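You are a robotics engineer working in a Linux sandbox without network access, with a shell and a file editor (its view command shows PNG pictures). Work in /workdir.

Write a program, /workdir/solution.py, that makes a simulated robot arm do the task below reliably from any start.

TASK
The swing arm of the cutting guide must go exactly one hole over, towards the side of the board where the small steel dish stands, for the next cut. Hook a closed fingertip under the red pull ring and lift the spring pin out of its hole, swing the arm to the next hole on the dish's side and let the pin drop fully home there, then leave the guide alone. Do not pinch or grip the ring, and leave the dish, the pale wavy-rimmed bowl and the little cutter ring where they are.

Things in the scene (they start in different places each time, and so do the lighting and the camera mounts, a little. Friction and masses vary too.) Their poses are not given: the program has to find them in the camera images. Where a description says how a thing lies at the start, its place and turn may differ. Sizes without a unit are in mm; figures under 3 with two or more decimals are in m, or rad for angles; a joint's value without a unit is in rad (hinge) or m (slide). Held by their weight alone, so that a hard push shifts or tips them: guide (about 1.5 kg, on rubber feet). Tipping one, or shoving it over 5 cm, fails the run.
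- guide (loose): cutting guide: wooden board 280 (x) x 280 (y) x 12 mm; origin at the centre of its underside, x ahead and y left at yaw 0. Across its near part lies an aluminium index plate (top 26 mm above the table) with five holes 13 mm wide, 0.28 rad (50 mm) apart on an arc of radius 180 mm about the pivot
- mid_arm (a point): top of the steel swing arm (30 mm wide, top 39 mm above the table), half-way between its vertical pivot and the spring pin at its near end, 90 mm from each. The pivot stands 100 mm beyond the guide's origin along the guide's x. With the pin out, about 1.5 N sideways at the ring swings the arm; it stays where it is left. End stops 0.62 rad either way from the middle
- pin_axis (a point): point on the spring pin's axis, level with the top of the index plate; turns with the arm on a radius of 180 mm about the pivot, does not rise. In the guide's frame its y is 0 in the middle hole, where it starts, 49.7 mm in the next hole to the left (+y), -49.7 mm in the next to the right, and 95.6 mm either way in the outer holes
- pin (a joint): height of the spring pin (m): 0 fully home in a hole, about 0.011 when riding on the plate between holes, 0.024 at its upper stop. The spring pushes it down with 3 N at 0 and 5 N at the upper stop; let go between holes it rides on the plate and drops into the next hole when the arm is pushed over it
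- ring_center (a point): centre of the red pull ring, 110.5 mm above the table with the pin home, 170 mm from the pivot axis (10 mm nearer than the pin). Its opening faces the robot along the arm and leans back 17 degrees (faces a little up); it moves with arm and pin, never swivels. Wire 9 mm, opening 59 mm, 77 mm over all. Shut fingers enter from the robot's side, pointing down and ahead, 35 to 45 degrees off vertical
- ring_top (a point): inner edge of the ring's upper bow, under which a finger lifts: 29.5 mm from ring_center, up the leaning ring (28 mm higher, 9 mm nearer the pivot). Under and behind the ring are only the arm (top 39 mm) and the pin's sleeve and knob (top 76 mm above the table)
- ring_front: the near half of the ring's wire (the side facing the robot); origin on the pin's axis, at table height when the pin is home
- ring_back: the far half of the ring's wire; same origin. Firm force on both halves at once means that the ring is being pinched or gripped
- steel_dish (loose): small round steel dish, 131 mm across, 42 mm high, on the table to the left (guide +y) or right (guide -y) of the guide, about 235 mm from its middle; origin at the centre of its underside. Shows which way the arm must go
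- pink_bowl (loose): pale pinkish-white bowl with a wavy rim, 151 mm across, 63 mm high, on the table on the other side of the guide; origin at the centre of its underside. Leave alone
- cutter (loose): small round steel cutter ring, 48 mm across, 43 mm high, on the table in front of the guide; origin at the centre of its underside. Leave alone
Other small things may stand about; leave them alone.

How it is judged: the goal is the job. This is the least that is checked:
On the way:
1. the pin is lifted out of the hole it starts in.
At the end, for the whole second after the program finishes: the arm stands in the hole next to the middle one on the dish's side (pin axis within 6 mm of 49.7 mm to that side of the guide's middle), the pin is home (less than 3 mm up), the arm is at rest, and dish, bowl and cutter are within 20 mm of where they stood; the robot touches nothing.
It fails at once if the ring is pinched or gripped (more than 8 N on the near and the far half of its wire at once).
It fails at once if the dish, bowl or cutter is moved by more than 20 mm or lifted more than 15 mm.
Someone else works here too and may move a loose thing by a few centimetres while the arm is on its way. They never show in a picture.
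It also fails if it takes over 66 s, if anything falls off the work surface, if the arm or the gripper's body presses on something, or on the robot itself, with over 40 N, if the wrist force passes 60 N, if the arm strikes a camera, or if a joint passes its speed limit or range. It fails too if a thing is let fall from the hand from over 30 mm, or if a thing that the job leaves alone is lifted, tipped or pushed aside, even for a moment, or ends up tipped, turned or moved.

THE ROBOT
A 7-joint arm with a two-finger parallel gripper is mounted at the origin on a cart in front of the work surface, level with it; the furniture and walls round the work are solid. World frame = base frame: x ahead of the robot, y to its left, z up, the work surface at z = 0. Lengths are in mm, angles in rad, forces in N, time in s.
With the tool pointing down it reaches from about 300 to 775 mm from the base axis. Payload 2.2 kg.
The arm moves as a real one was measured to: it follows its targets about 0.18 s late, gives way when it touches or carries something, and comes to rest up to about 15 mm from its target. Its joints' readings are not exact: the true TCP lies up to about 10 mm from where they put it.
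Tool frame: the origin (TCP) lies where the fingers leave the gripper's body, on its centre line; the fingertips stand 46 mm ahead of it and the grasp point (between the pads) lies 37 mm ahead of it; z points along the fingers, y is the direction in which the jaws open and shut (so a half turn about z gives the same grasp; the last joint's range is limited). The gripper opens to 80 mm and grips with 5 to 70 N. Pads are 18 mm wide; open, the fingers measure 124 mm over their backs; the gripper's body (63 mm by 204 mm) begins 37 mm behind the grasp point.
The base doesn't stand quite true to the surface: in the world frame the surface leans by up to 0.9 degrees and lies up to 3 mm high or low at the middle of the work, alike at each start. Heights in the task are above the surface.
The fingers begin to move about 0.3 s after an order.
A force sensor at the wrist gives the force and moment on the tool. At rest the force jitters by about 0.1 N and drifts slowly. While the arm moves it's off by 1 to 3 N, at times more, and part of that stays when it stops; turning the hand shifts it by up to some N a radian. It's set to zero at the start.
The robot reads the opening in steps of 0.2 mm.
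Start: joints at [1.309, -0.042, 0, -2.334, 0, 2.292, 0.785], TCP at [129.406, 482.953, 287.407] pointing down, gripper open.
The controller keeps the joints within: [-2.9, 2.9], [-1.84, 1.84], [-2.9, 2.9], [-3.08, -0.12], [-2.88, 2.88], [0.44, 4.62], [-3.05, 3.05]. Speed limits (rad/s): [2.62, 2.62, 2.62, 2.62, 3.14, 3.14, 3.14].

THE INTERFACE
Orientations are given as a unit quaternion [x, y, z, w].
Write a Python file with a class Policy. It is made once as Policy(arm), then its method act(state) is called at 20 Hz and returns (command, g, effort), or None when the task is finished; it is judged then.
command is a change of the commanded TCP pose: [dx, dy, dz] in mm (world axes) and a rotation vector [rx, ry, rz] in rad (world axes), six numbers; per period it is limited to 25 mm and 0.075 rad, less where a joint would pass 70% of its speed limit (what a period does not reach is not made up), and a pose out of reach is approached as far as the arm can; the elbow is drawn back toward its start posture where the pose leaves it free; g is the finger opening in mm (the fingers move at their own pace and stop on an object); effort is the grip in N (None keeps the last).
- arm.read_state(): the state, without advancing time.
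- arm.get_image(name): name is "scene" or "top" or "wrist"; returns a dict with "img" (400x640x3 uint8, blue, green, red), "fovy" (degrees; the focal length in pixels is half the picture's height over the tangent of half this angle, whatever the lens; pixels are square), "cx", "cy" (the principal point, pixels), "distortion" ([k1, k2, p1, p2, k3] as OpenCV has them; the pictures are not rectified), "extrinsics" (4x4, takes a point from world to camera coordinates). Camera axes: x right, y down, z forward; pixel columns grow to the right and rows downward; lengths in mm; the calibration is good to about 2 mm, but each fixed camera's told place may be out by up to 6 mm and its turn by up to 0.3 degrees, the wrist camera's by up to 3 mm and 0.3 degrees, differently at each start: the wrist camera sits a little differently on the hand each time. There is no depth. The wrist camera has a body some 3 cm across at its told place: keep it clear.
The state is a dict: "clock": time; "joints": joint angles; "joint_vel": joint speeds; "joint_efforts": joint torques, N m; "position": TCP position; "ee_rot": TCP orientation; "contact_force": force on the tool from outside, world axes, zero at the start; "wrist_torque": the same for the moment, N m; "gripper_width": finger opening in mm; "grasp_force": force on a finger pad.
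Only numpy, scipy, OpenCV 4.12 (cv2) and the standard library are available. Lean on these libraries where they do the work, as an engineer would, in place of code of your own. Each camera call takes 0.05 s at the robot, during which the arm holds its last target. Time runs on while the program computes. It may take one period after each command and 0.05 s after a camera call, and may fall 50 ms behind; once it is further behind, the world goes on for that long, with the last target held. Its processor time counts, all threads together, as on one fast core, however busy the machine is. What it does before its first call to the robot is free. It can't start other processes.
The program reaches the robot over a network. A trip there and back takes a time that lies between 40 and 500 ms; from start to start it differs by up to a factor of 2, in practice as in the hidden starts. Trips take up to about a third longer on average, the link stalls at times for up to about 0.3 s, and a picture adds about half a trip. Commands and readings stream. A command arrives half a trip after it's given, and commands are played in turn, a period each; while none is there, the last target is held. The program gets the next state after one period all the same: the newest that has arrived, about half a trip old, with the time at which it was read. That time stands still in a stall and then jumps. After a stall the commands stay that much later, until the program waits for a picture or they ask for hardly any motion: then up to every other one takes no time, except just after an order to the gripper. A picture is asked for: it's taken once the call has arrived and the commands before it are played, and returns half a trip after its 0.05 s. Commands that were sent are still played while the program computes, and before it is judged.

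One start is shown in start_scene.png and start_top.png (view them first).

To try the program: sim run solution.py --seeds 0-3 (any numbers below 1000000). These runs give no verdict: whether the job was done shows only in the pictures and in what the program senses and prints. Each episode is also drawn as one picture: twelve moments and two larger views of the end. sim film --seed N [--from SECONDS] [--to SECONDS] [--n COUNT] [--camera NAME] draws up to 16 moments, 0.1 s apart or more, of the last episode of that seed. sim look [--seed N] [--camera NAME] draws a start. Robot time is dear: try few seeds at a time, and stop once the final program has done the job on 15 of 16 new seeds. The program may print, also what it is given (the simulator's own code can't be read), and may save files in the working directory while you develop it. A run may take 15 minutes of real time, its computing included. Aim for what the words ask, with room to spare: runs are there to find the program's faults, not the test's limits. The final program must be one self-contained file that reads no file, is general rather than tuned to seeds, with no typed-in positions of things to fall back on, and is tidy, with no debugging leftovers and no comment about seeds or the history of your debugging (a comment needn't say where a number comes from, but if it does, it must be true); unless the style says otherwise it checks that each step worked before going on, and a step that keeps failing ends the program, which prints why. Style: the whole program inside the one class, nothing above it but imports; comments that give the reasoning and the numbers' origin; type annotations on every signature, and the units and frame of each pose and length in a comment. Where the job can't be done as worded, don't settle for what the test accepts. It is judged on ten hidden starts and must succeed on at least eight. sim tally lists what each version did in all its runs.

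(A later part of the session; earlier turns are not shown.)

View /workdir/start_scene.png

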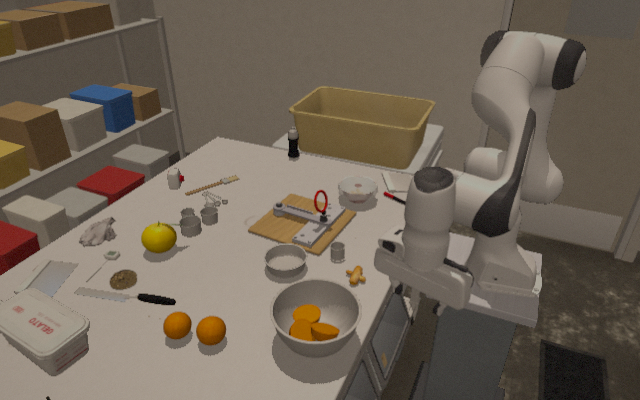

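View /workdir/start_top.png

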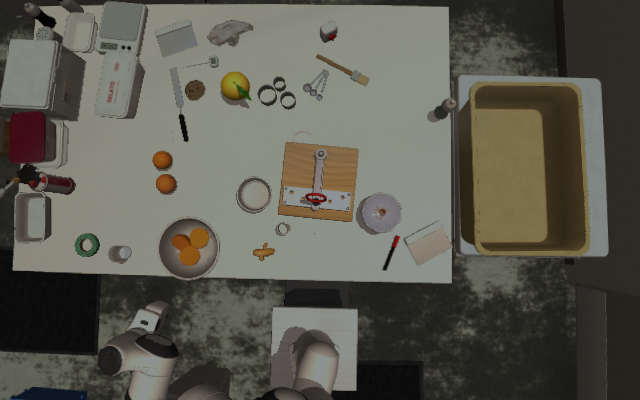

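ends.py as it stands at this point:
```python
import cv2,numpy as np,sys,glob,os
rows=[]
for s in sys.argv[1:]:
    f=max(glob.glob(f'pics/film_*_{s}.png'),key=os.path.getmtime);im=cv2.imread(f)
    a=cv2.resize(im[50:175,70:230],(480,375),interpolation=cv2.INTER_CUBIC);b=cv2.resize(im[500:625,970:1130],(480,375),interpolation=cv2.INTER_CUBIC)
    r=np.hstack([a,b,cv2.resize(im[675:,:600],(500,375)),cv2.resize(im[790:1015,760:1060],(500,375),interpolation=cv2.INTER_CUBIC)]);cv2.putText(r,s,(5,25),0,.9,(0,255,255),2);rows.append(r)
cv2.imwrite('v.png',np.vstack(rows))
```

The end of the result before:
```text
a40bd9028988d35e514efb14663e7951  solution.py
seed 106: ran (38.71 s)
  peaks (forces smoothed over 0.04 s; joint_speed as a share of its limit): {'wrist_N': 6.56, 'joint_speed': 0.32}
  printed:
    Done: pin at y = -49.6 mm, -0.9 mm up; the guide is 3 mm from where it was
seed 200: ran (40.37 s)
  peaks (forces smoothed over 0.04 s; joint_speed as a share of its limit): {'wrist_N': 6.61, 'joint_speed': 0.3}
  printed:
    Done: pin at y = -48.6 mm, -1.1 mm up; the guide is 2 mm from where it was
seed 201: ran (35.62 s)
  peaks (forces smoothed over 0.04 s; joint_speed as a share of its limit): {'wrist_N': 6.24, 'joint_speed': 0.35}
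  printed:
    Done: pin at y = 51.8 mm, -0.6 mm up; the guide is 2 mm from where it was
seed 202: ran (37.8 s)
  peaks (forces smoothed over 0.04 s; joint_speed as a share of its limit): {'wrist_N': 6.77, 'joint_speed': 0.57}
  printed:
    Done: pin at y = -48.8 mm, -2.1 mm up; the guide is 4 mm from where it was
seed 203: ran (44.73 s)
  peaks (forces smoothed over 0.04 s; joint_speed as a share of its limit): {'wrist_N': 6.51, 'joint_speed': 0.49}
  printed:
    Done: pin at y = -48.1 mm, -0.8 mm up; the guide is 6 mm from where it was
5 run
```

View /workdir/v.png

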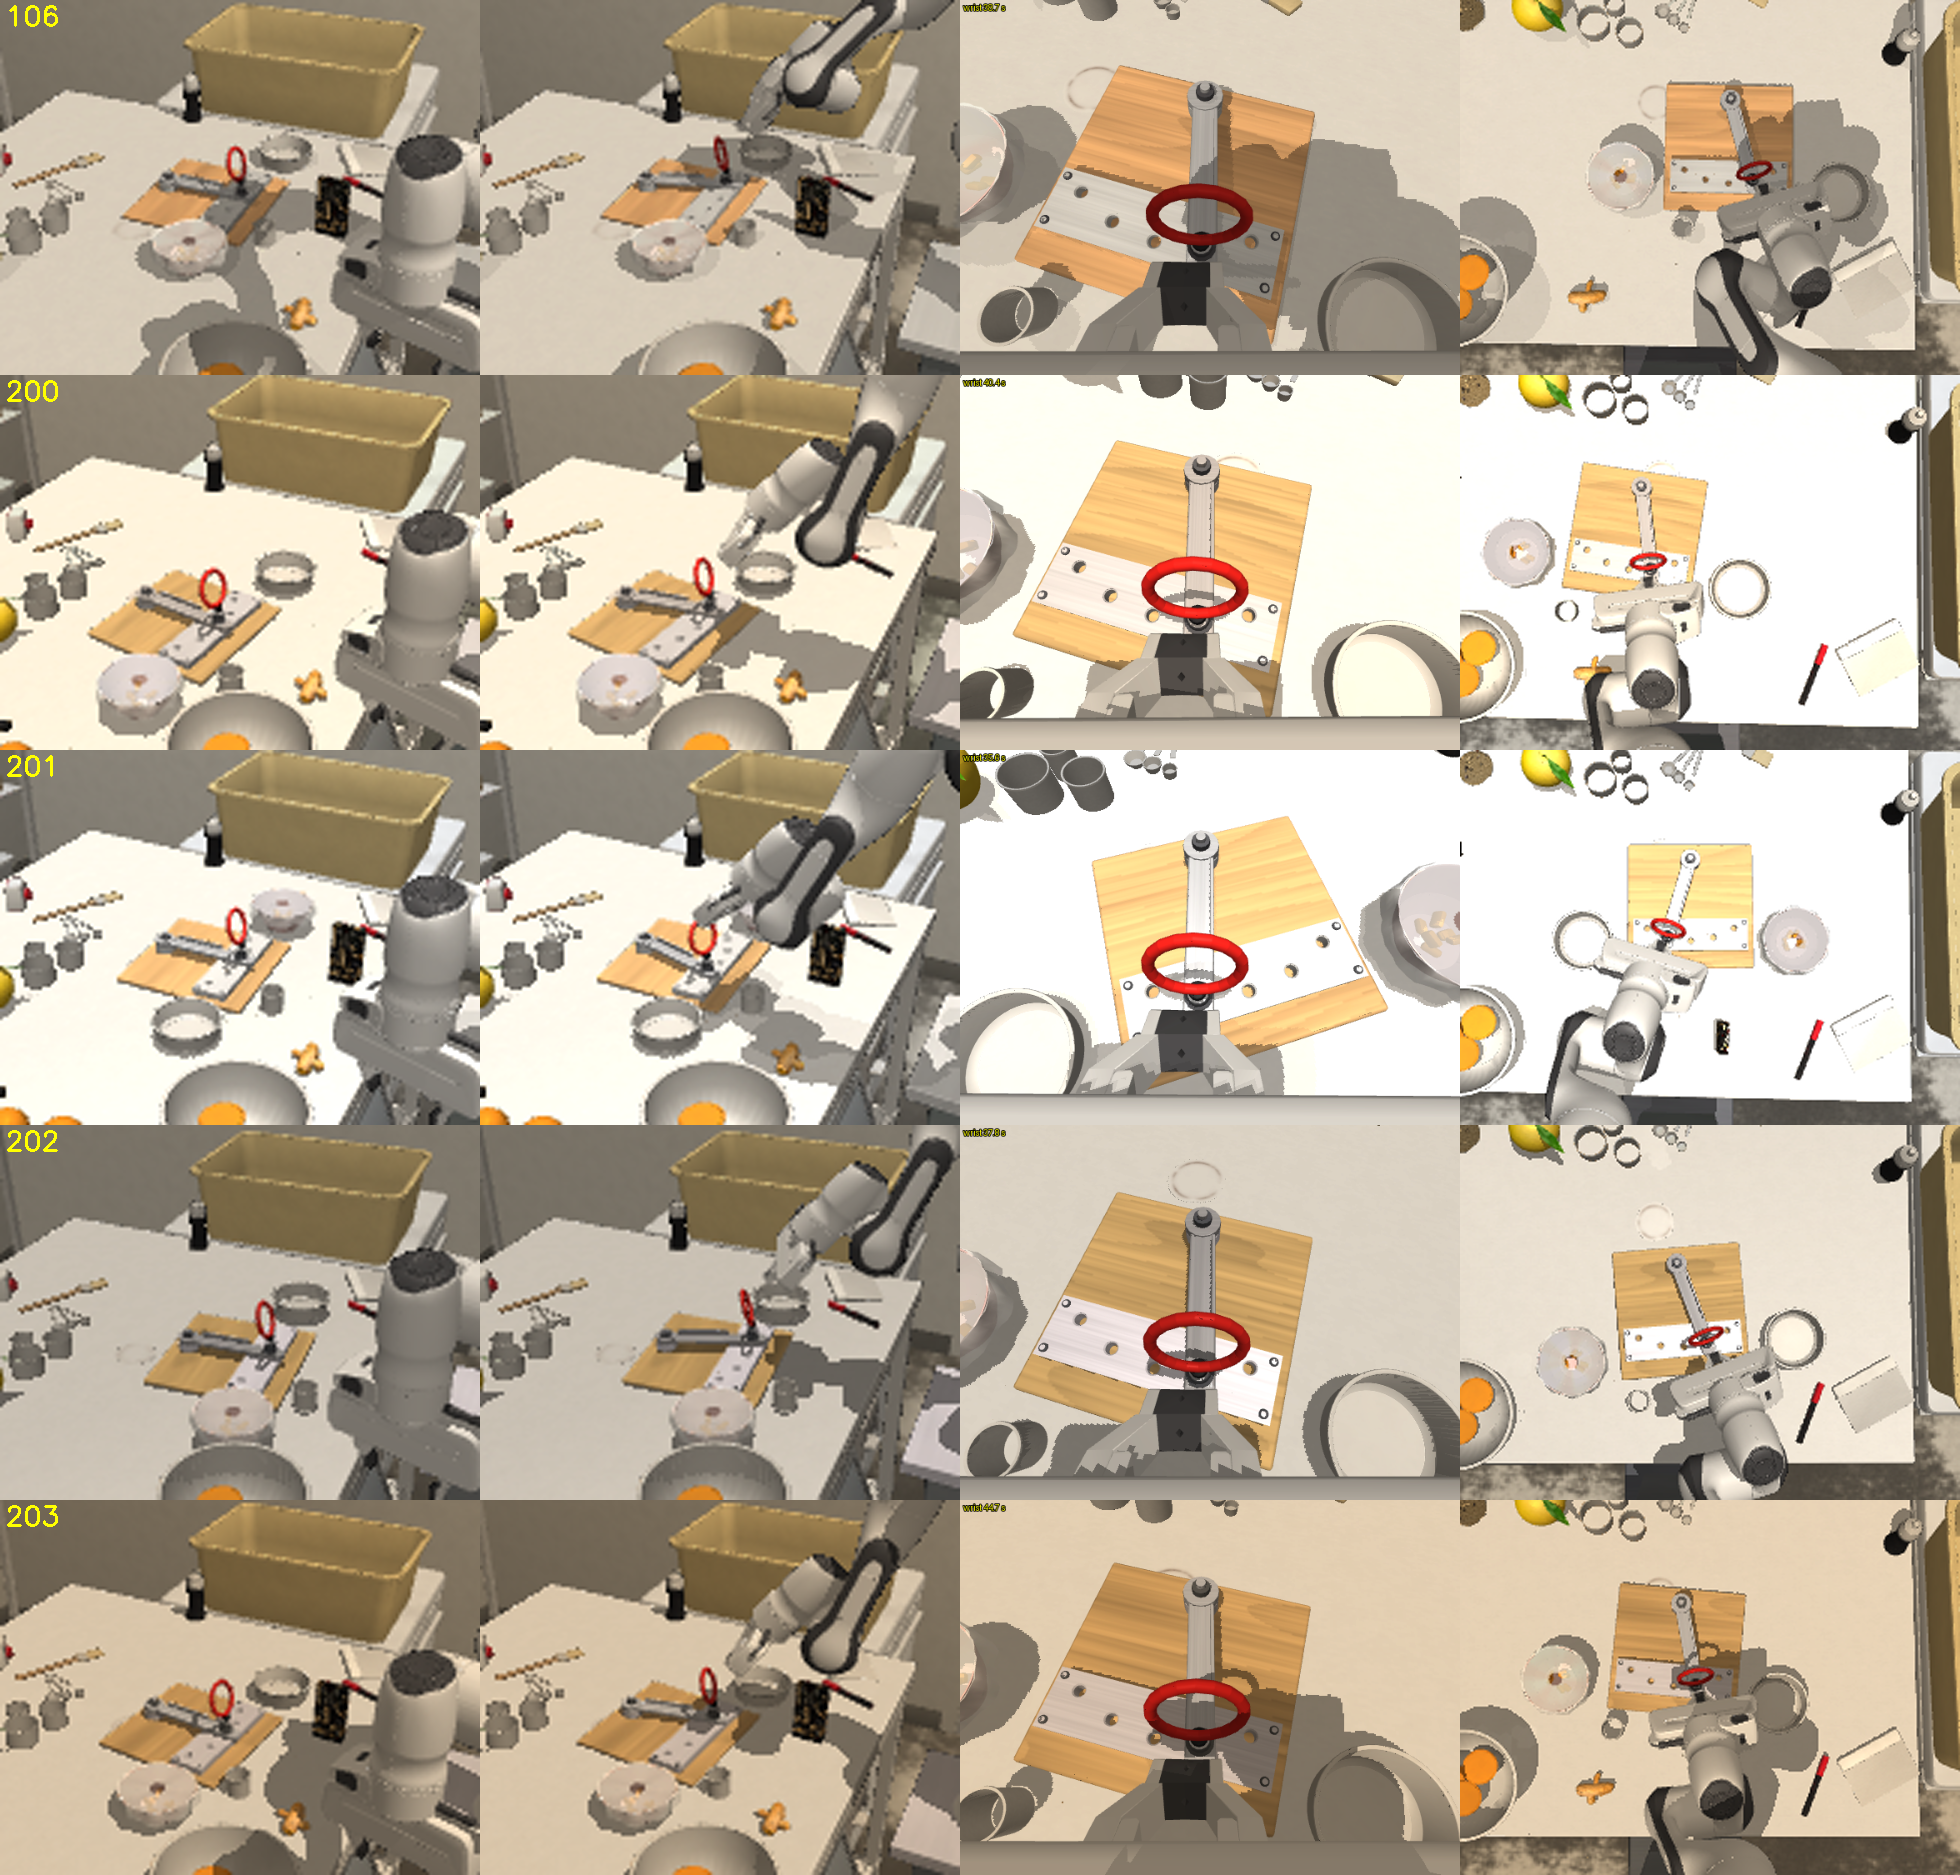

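```bash
cd /workdir; sim run solution.py --seeds 204-207 | grep -v drawn; python3 ends.py 204 205 206 207
```

View /workdir/v.png

```text
seed 204: ran (36.98 s)
  peaks (forces smoothed over 0.04 s; joint_speed as a share of its limit): {'wrist_N': 6.26, 'joint_speed': 0.24}
  printed:
    Done: pin at y = 49.4 mm, 0.1 mm up; the guide is 3 mm from where it was
seed 205: ran (37.11 s)
  peaks (forces smoothed over 0.04 s; joint_speed as a share of its limit): {'wrist_N': 6.24, 'joint_speed': 0.23}
  printed:
    Done: pin at y = 48.4 mm, -0.2 mm up; the guide is 2 mm from where it was
seed 206: ran (36.81 s)
  peaks (forces smoothed over 0.04 s; joint_speed as a share of its limit): {'wrist_N': 6.76, 'joint_speed': 0.24}
  printed:
    Done: pin at y = -51.5 mm, -1.6 mm up; the guide is 2 mm from where it was
seed 207: ran (37.18 s)
  peaks (forces smoothed over 0.04 s; joint_speed as a share of its limit): {'wrist_N': 7.93, 'joint_speed': 0.59}
  printed:
    Done: pin at y = 49.8 mm, -1.2 mm up; the guide is 3 mm from where it was
4 run
```

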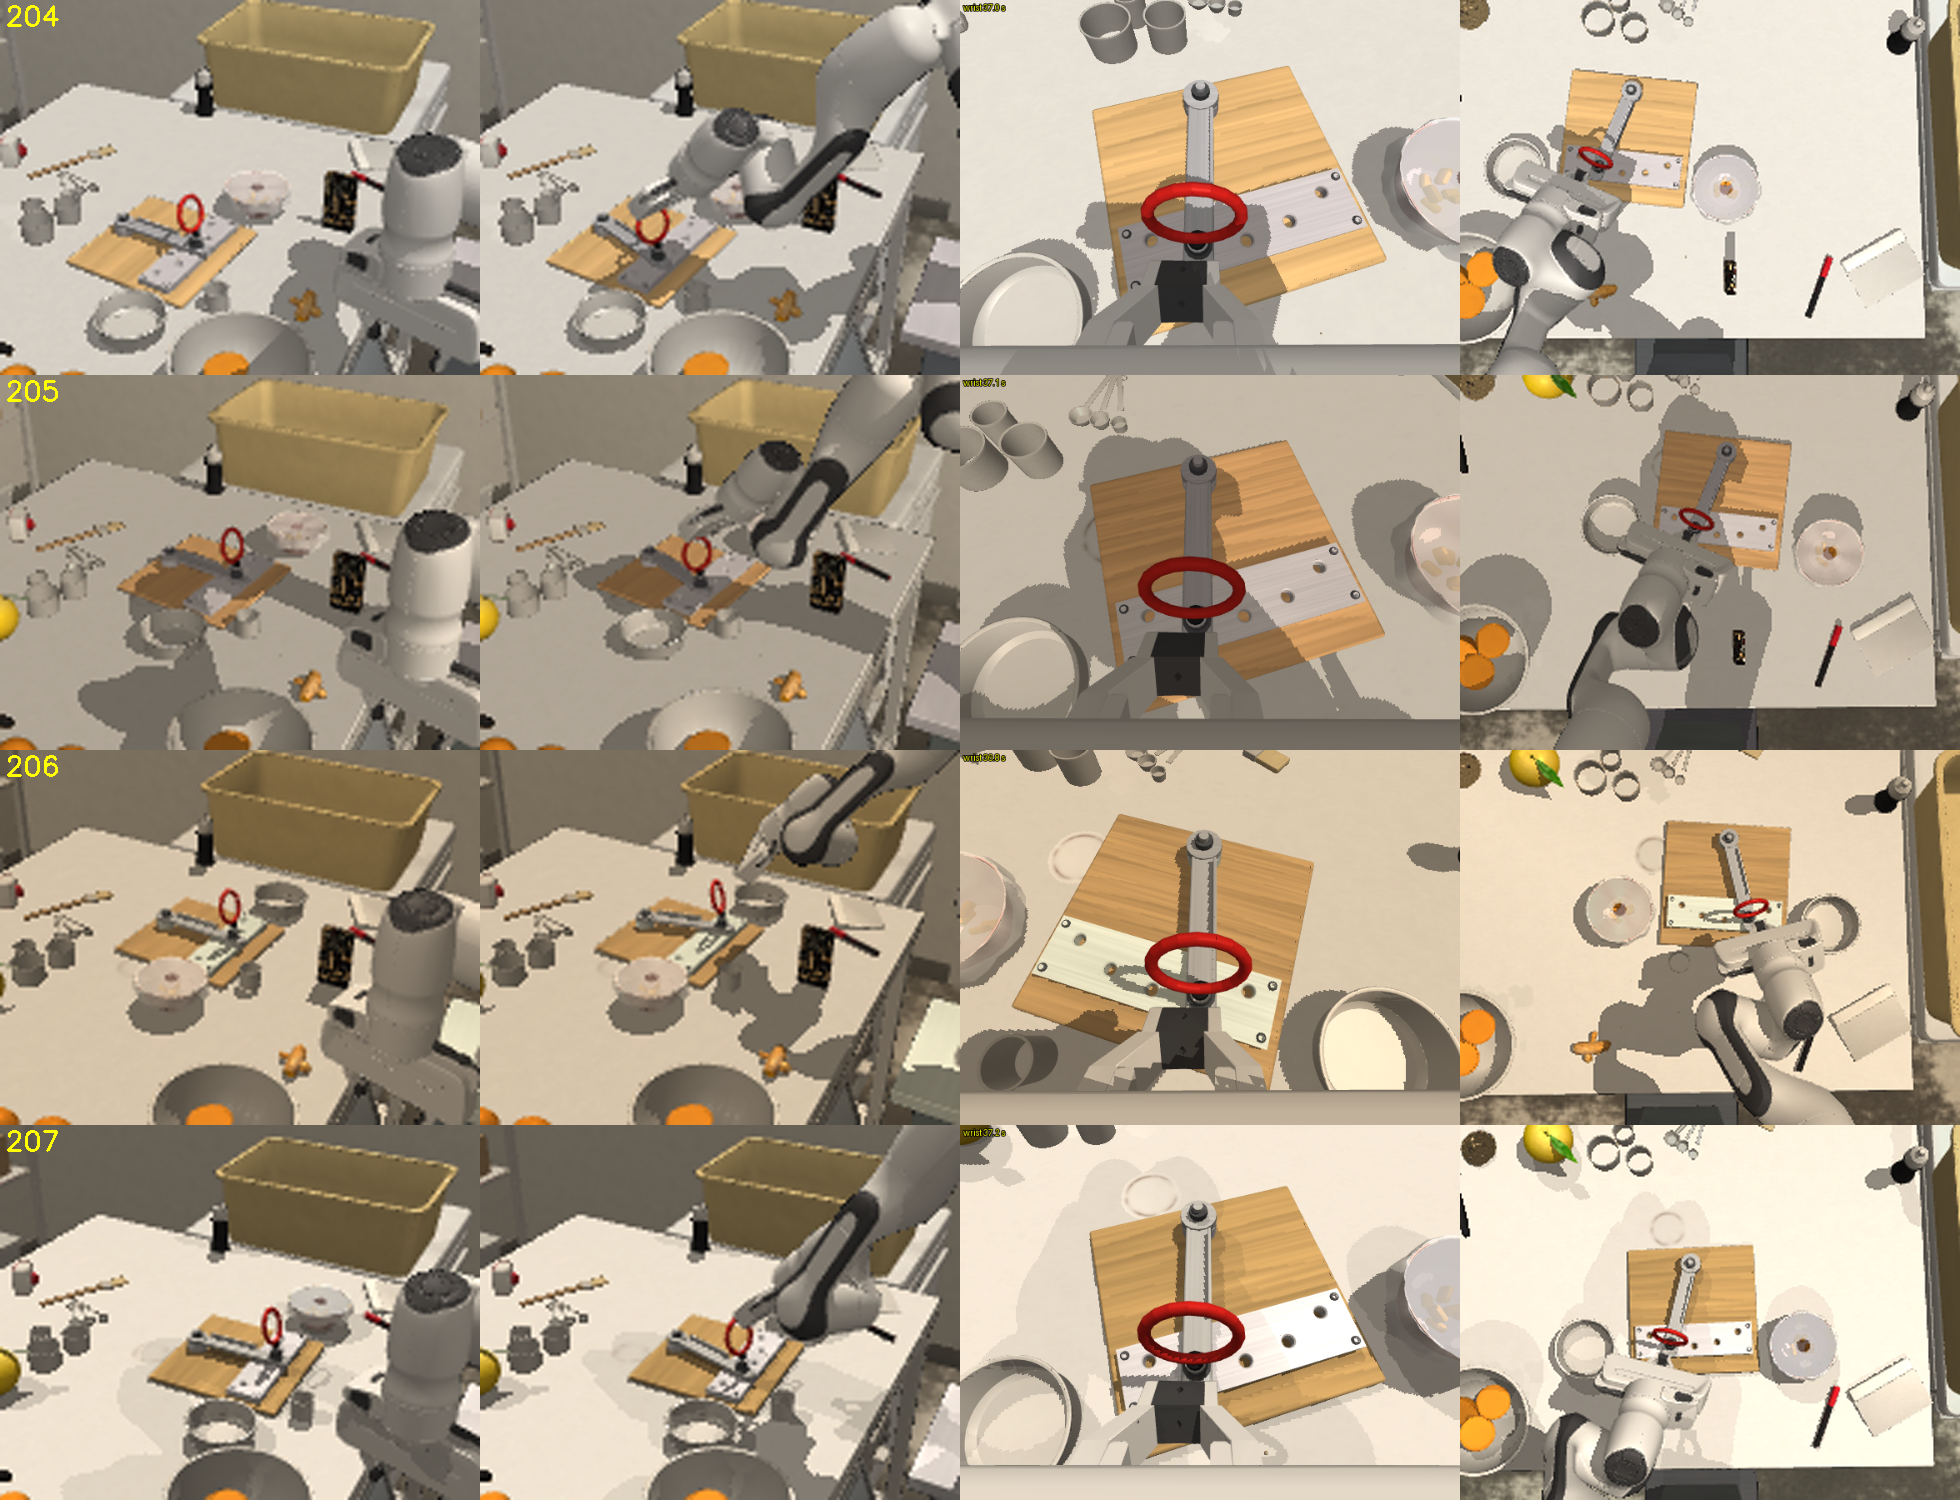

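```bash
cd /workdir; sim run solution.py --seeds 208-211 | grep -v drawn; python3 ends.py 208 209 210 211
```

View /workdir/v.png

```text
seed 208: ran (37.24 s)
  peaks (forces smoothed over 0.04 s; joint_speed as a share of its limit): {'wrist_N': 6.28, 'joint_speed': 0.54}
  printed:
    Done: pin at y = 48.1 mm, -0.7 mm up; the guide is 2 mm from where it was
seed 209: ran (40.67 s, 0.05 s of it while the program computed)
  peaks (forces smoothed over 0.04 s; joint_speed as a share of its limit): {'wrist_N': 6.45, 'joint_speed': 0.48}
  printed:
    Done: pin at y = -50.1 mm, -1.5 mm up; the guide is 9 mm from where it was
seed 210: ran (36.36 s, 0.05 s of it while the program computed)
  peaks (forces smoothed over 0.04 s; joint_speed as a share of its limit): {'wrist_N': 6.58, 'joint_speed': 0.23}
  printed:
    Done: pin at y = -52.0 mm, -1.5 mm up; the guide is 3 mm from where it was
seed 211: ran (39.64 s)
  peaks (forces smoothed over 0.04 s; joint_speed as a share of its limit): {'wrist_N': 7.31, 'joint_speed': 0.59}
  printed:
    Done: pin at y = -49.6 mm, -1.0 mm up; the guide is 2 mm from where it was
4 run
```

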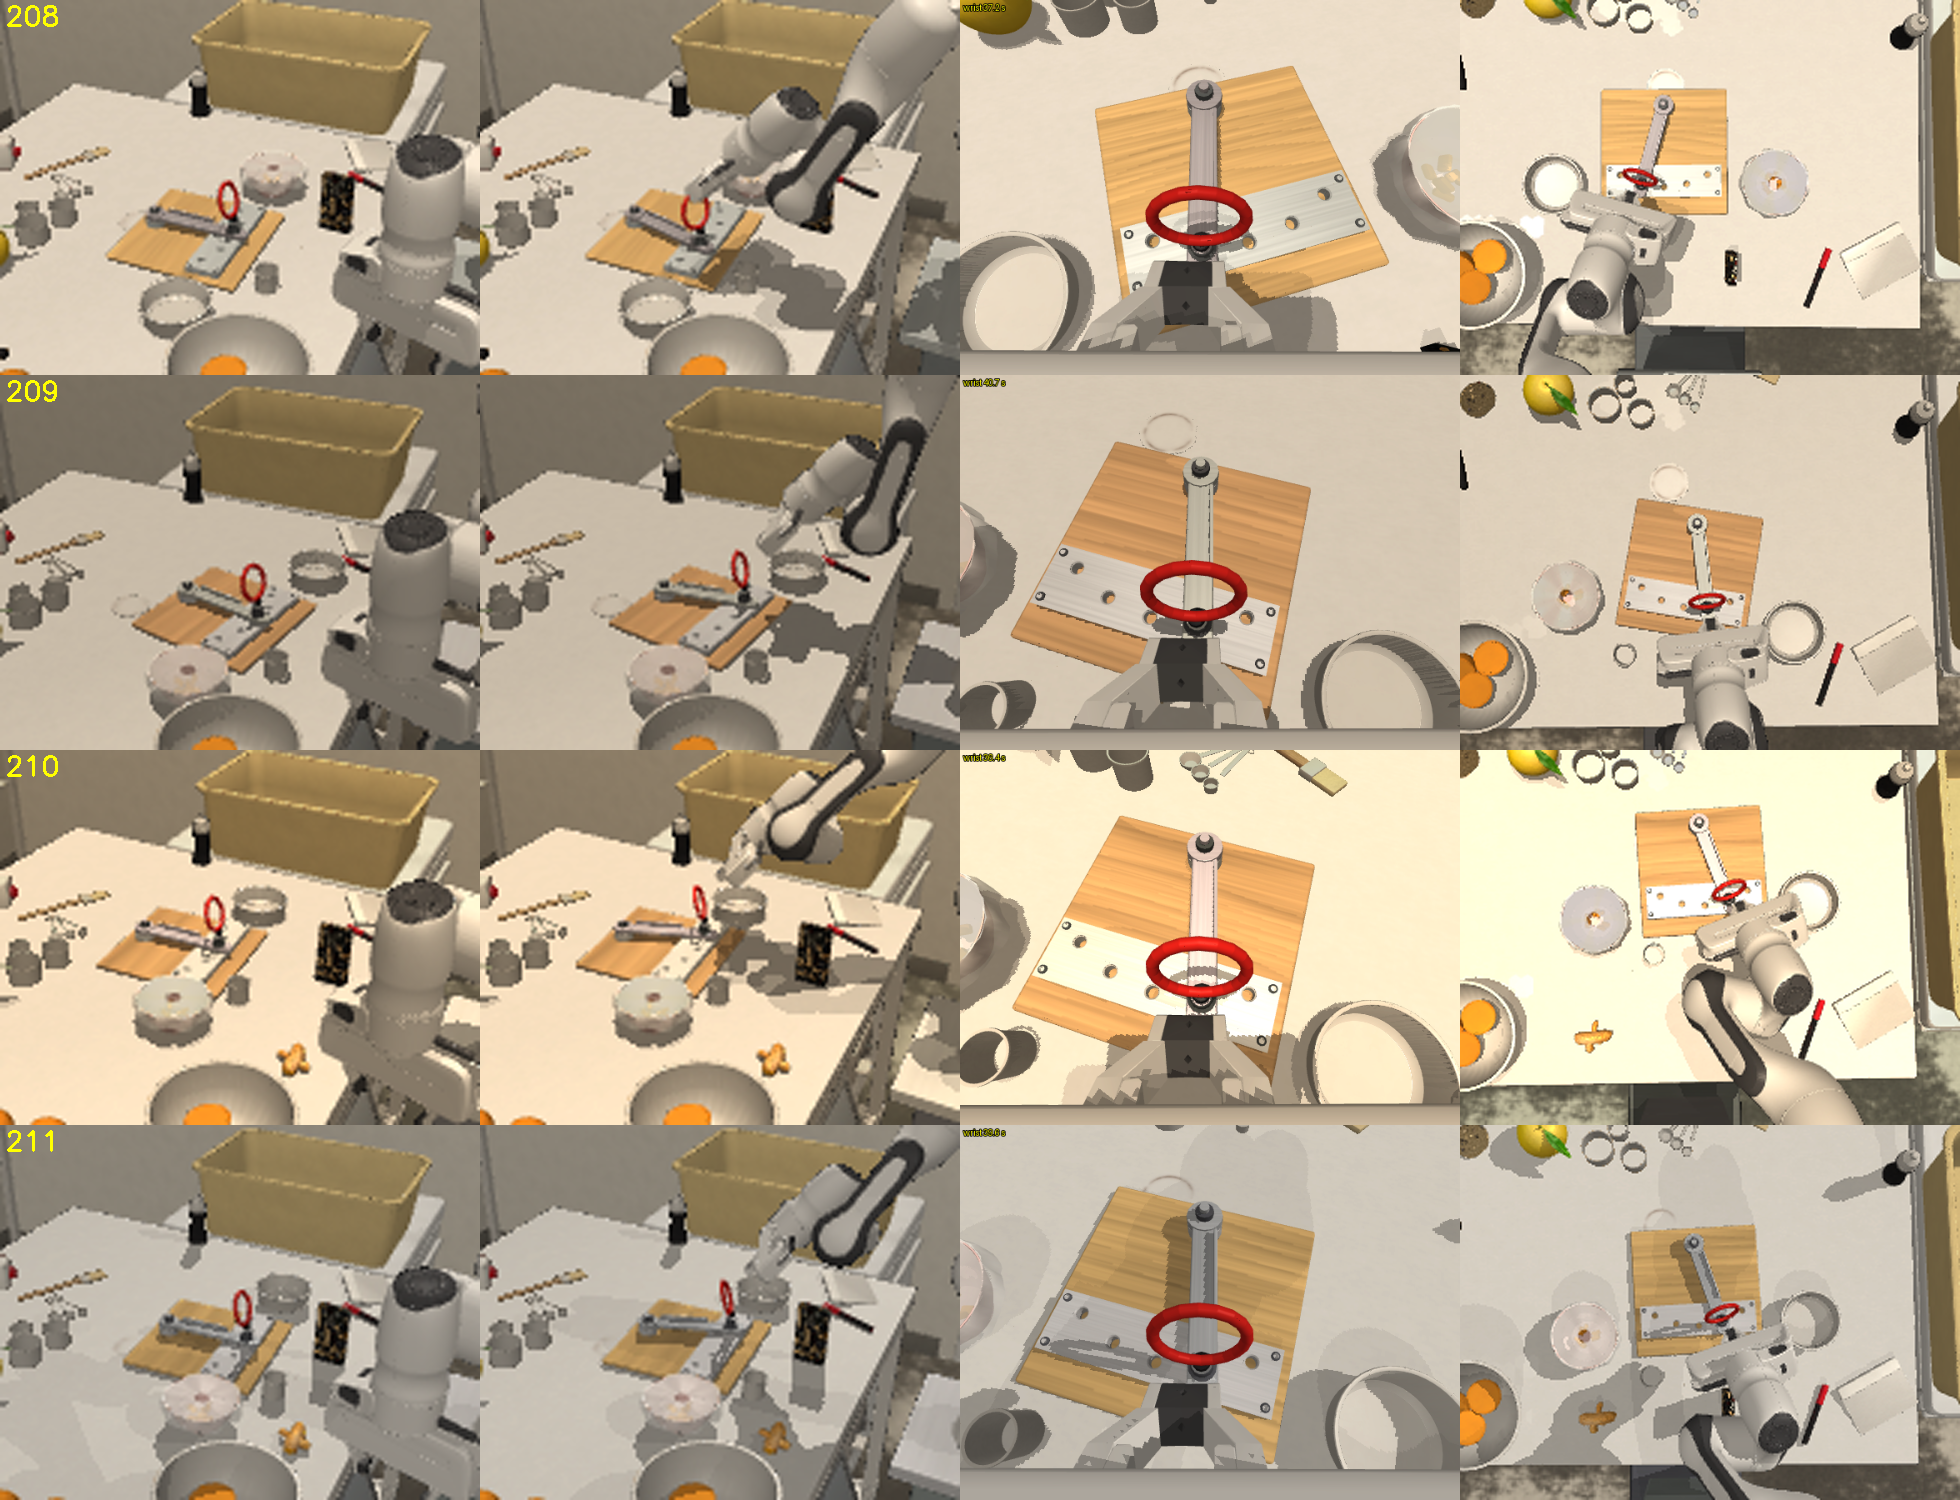

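```bash
cd /workdir; sim run solution.py --seeds 212-215 | grep -v drawn; python3 ends.py 212 213 214 215; md5sum solution.py; sim tally
```

View /workdir/v.png

```text
seed 212: ran (37.15 s)
  peaks (forces smoothed over 0.04 s; joint_speed as a share of its limit): {'wrist_N': 6.72, 'joint_speed': 0.24}
  printed:
    Done: pin at y = -51.3 mm, -1.5 mm up; the guide is 3 mm from where it was
seed 213: ran (35.87 s)
  peaks (forces smoothed over 0.04 s; joint_speed as a share of its limit): {'wrist_N': 6.35, 'joint_speed': 0.23}
  printed:
    Done: pin at y = 49.5 mm, -0.4 mm up; the guide is 2 mm from where it was
seed 214: ran (38.12 s)
  peaks (forces smoothed over 0.04 s; joint_speed as a share of its limit): {'wrist_N': 6.29, 'joint_speed': 0.31}
  printed:
    Done: pin at y = 49.3 mm, -1.4 mm up; the guide is 1 mm from where it was
seed 215: ran (41.01 s)
  peaks (forces smoothed over 0.04 s; joint_speed as a share of its limit): {'wrist_N': 6.45, 'joint_speed': 0.51}
  printed:
    Done: pin at y = -51.5 mm, -1.8 mm up; the guide is 9 mm from where it was
4 run
a40bd9028988d35e514efb14663e7951  solution.py
version 1, grab.py: 2 runs, on seeds 0-1; peak wrist force 0 N, highest fall 0 mm, largest shift of a thing to be left alone 0 mm
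version 2, explore.py: 1 runs, on seeds 0; peak wrist force 1 N, highest fall 0 mm, largest shift of a thing to be left alone 0 mm
version 3, dev.py: 1 runs, on seeds 0; peak wrist force 6 N, highest fall 0 mm, largest shift of a thing to be left alone 0 mm
version 4, dev.py: 2 runs, on seeds 0,19; peak wrist force 6 N, highest fall 0 mm, largest shift of a thing to be left alone 28 mm
version 5, dev.py: 2 runs, on seeds 19,44; peak wrist force 7 N, highest fall 0 mm, largest shift of a thing to be left alone 0 mm
version 6, dev.py: 4 runs, on seeds 6,20,25,45; peak wrist force 8 N, highest fall 0 mm, largest shift of a thing to be left alone 0 mm
version 7, dev.py: 1 runs, on seeds 46; peak wrist force 6 N, highest fall 0 mm, largest shift of a thing to be left alone 0 mm
version 8, solution.py: 8 runs, on seeds 100-107; peak wrist force 7 N, highest fall 0 mm, largest shift of a thing to be left alone 0 mm
version 9, dev.py: 1 runs, on seeds 106; peak wrist force 2 N, highest fall 0 mm, largest shift of a thing to be left alone 0 mm
version 10, solution.py as it stands: 17 runs, on seeds 106,200-215; peak wrist force 8 N, highest fall 0 mm, largest shift of a thing to be left alone 0 mm
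```

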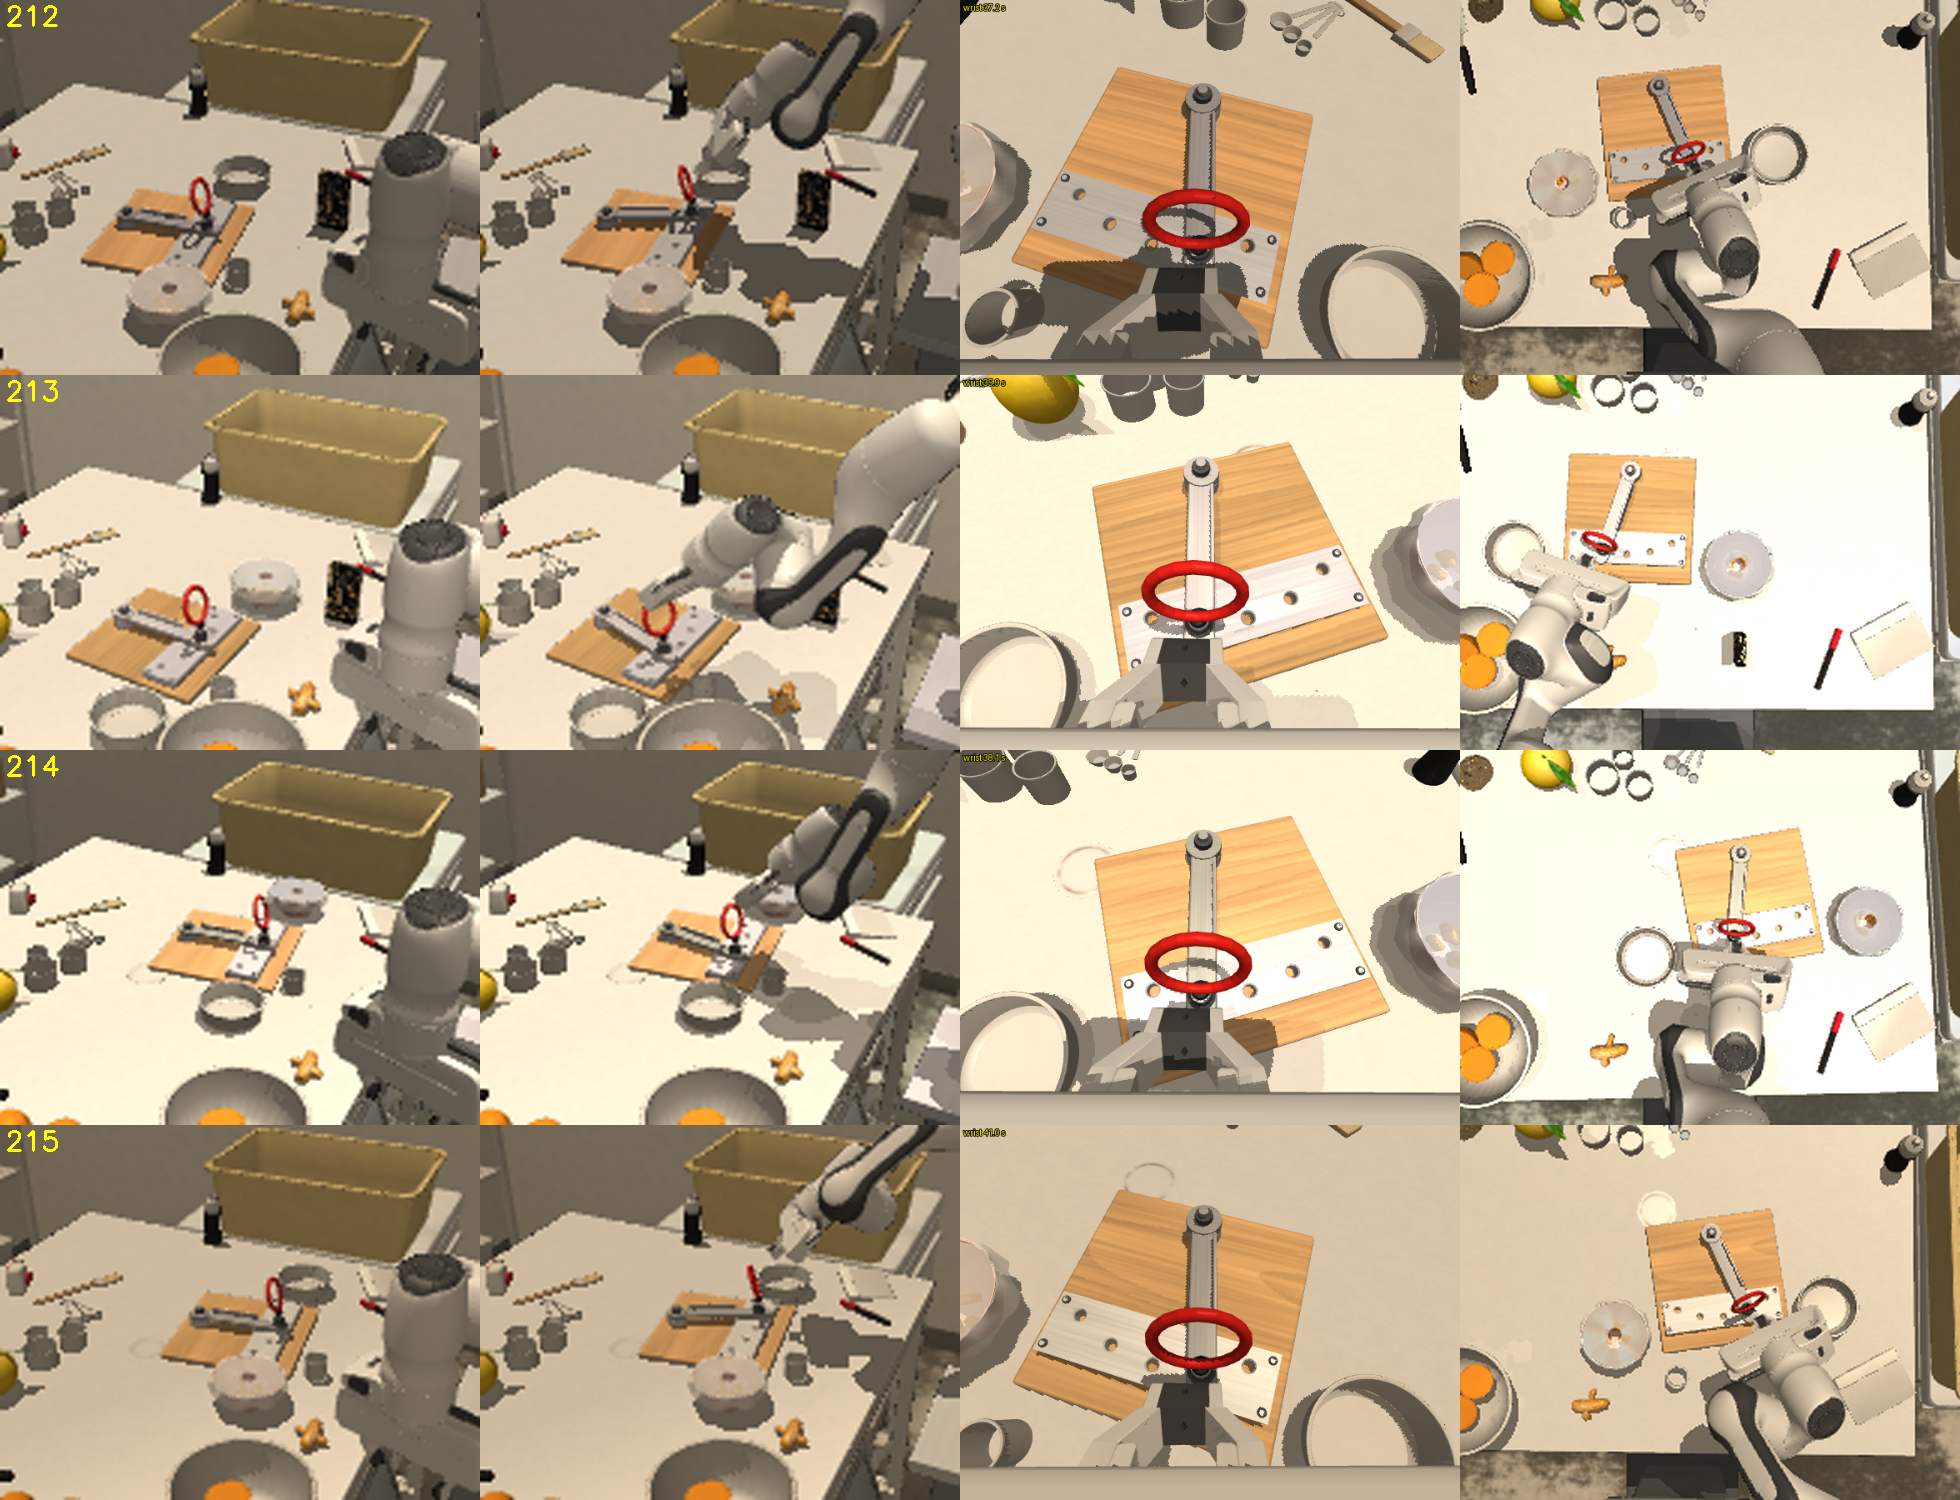

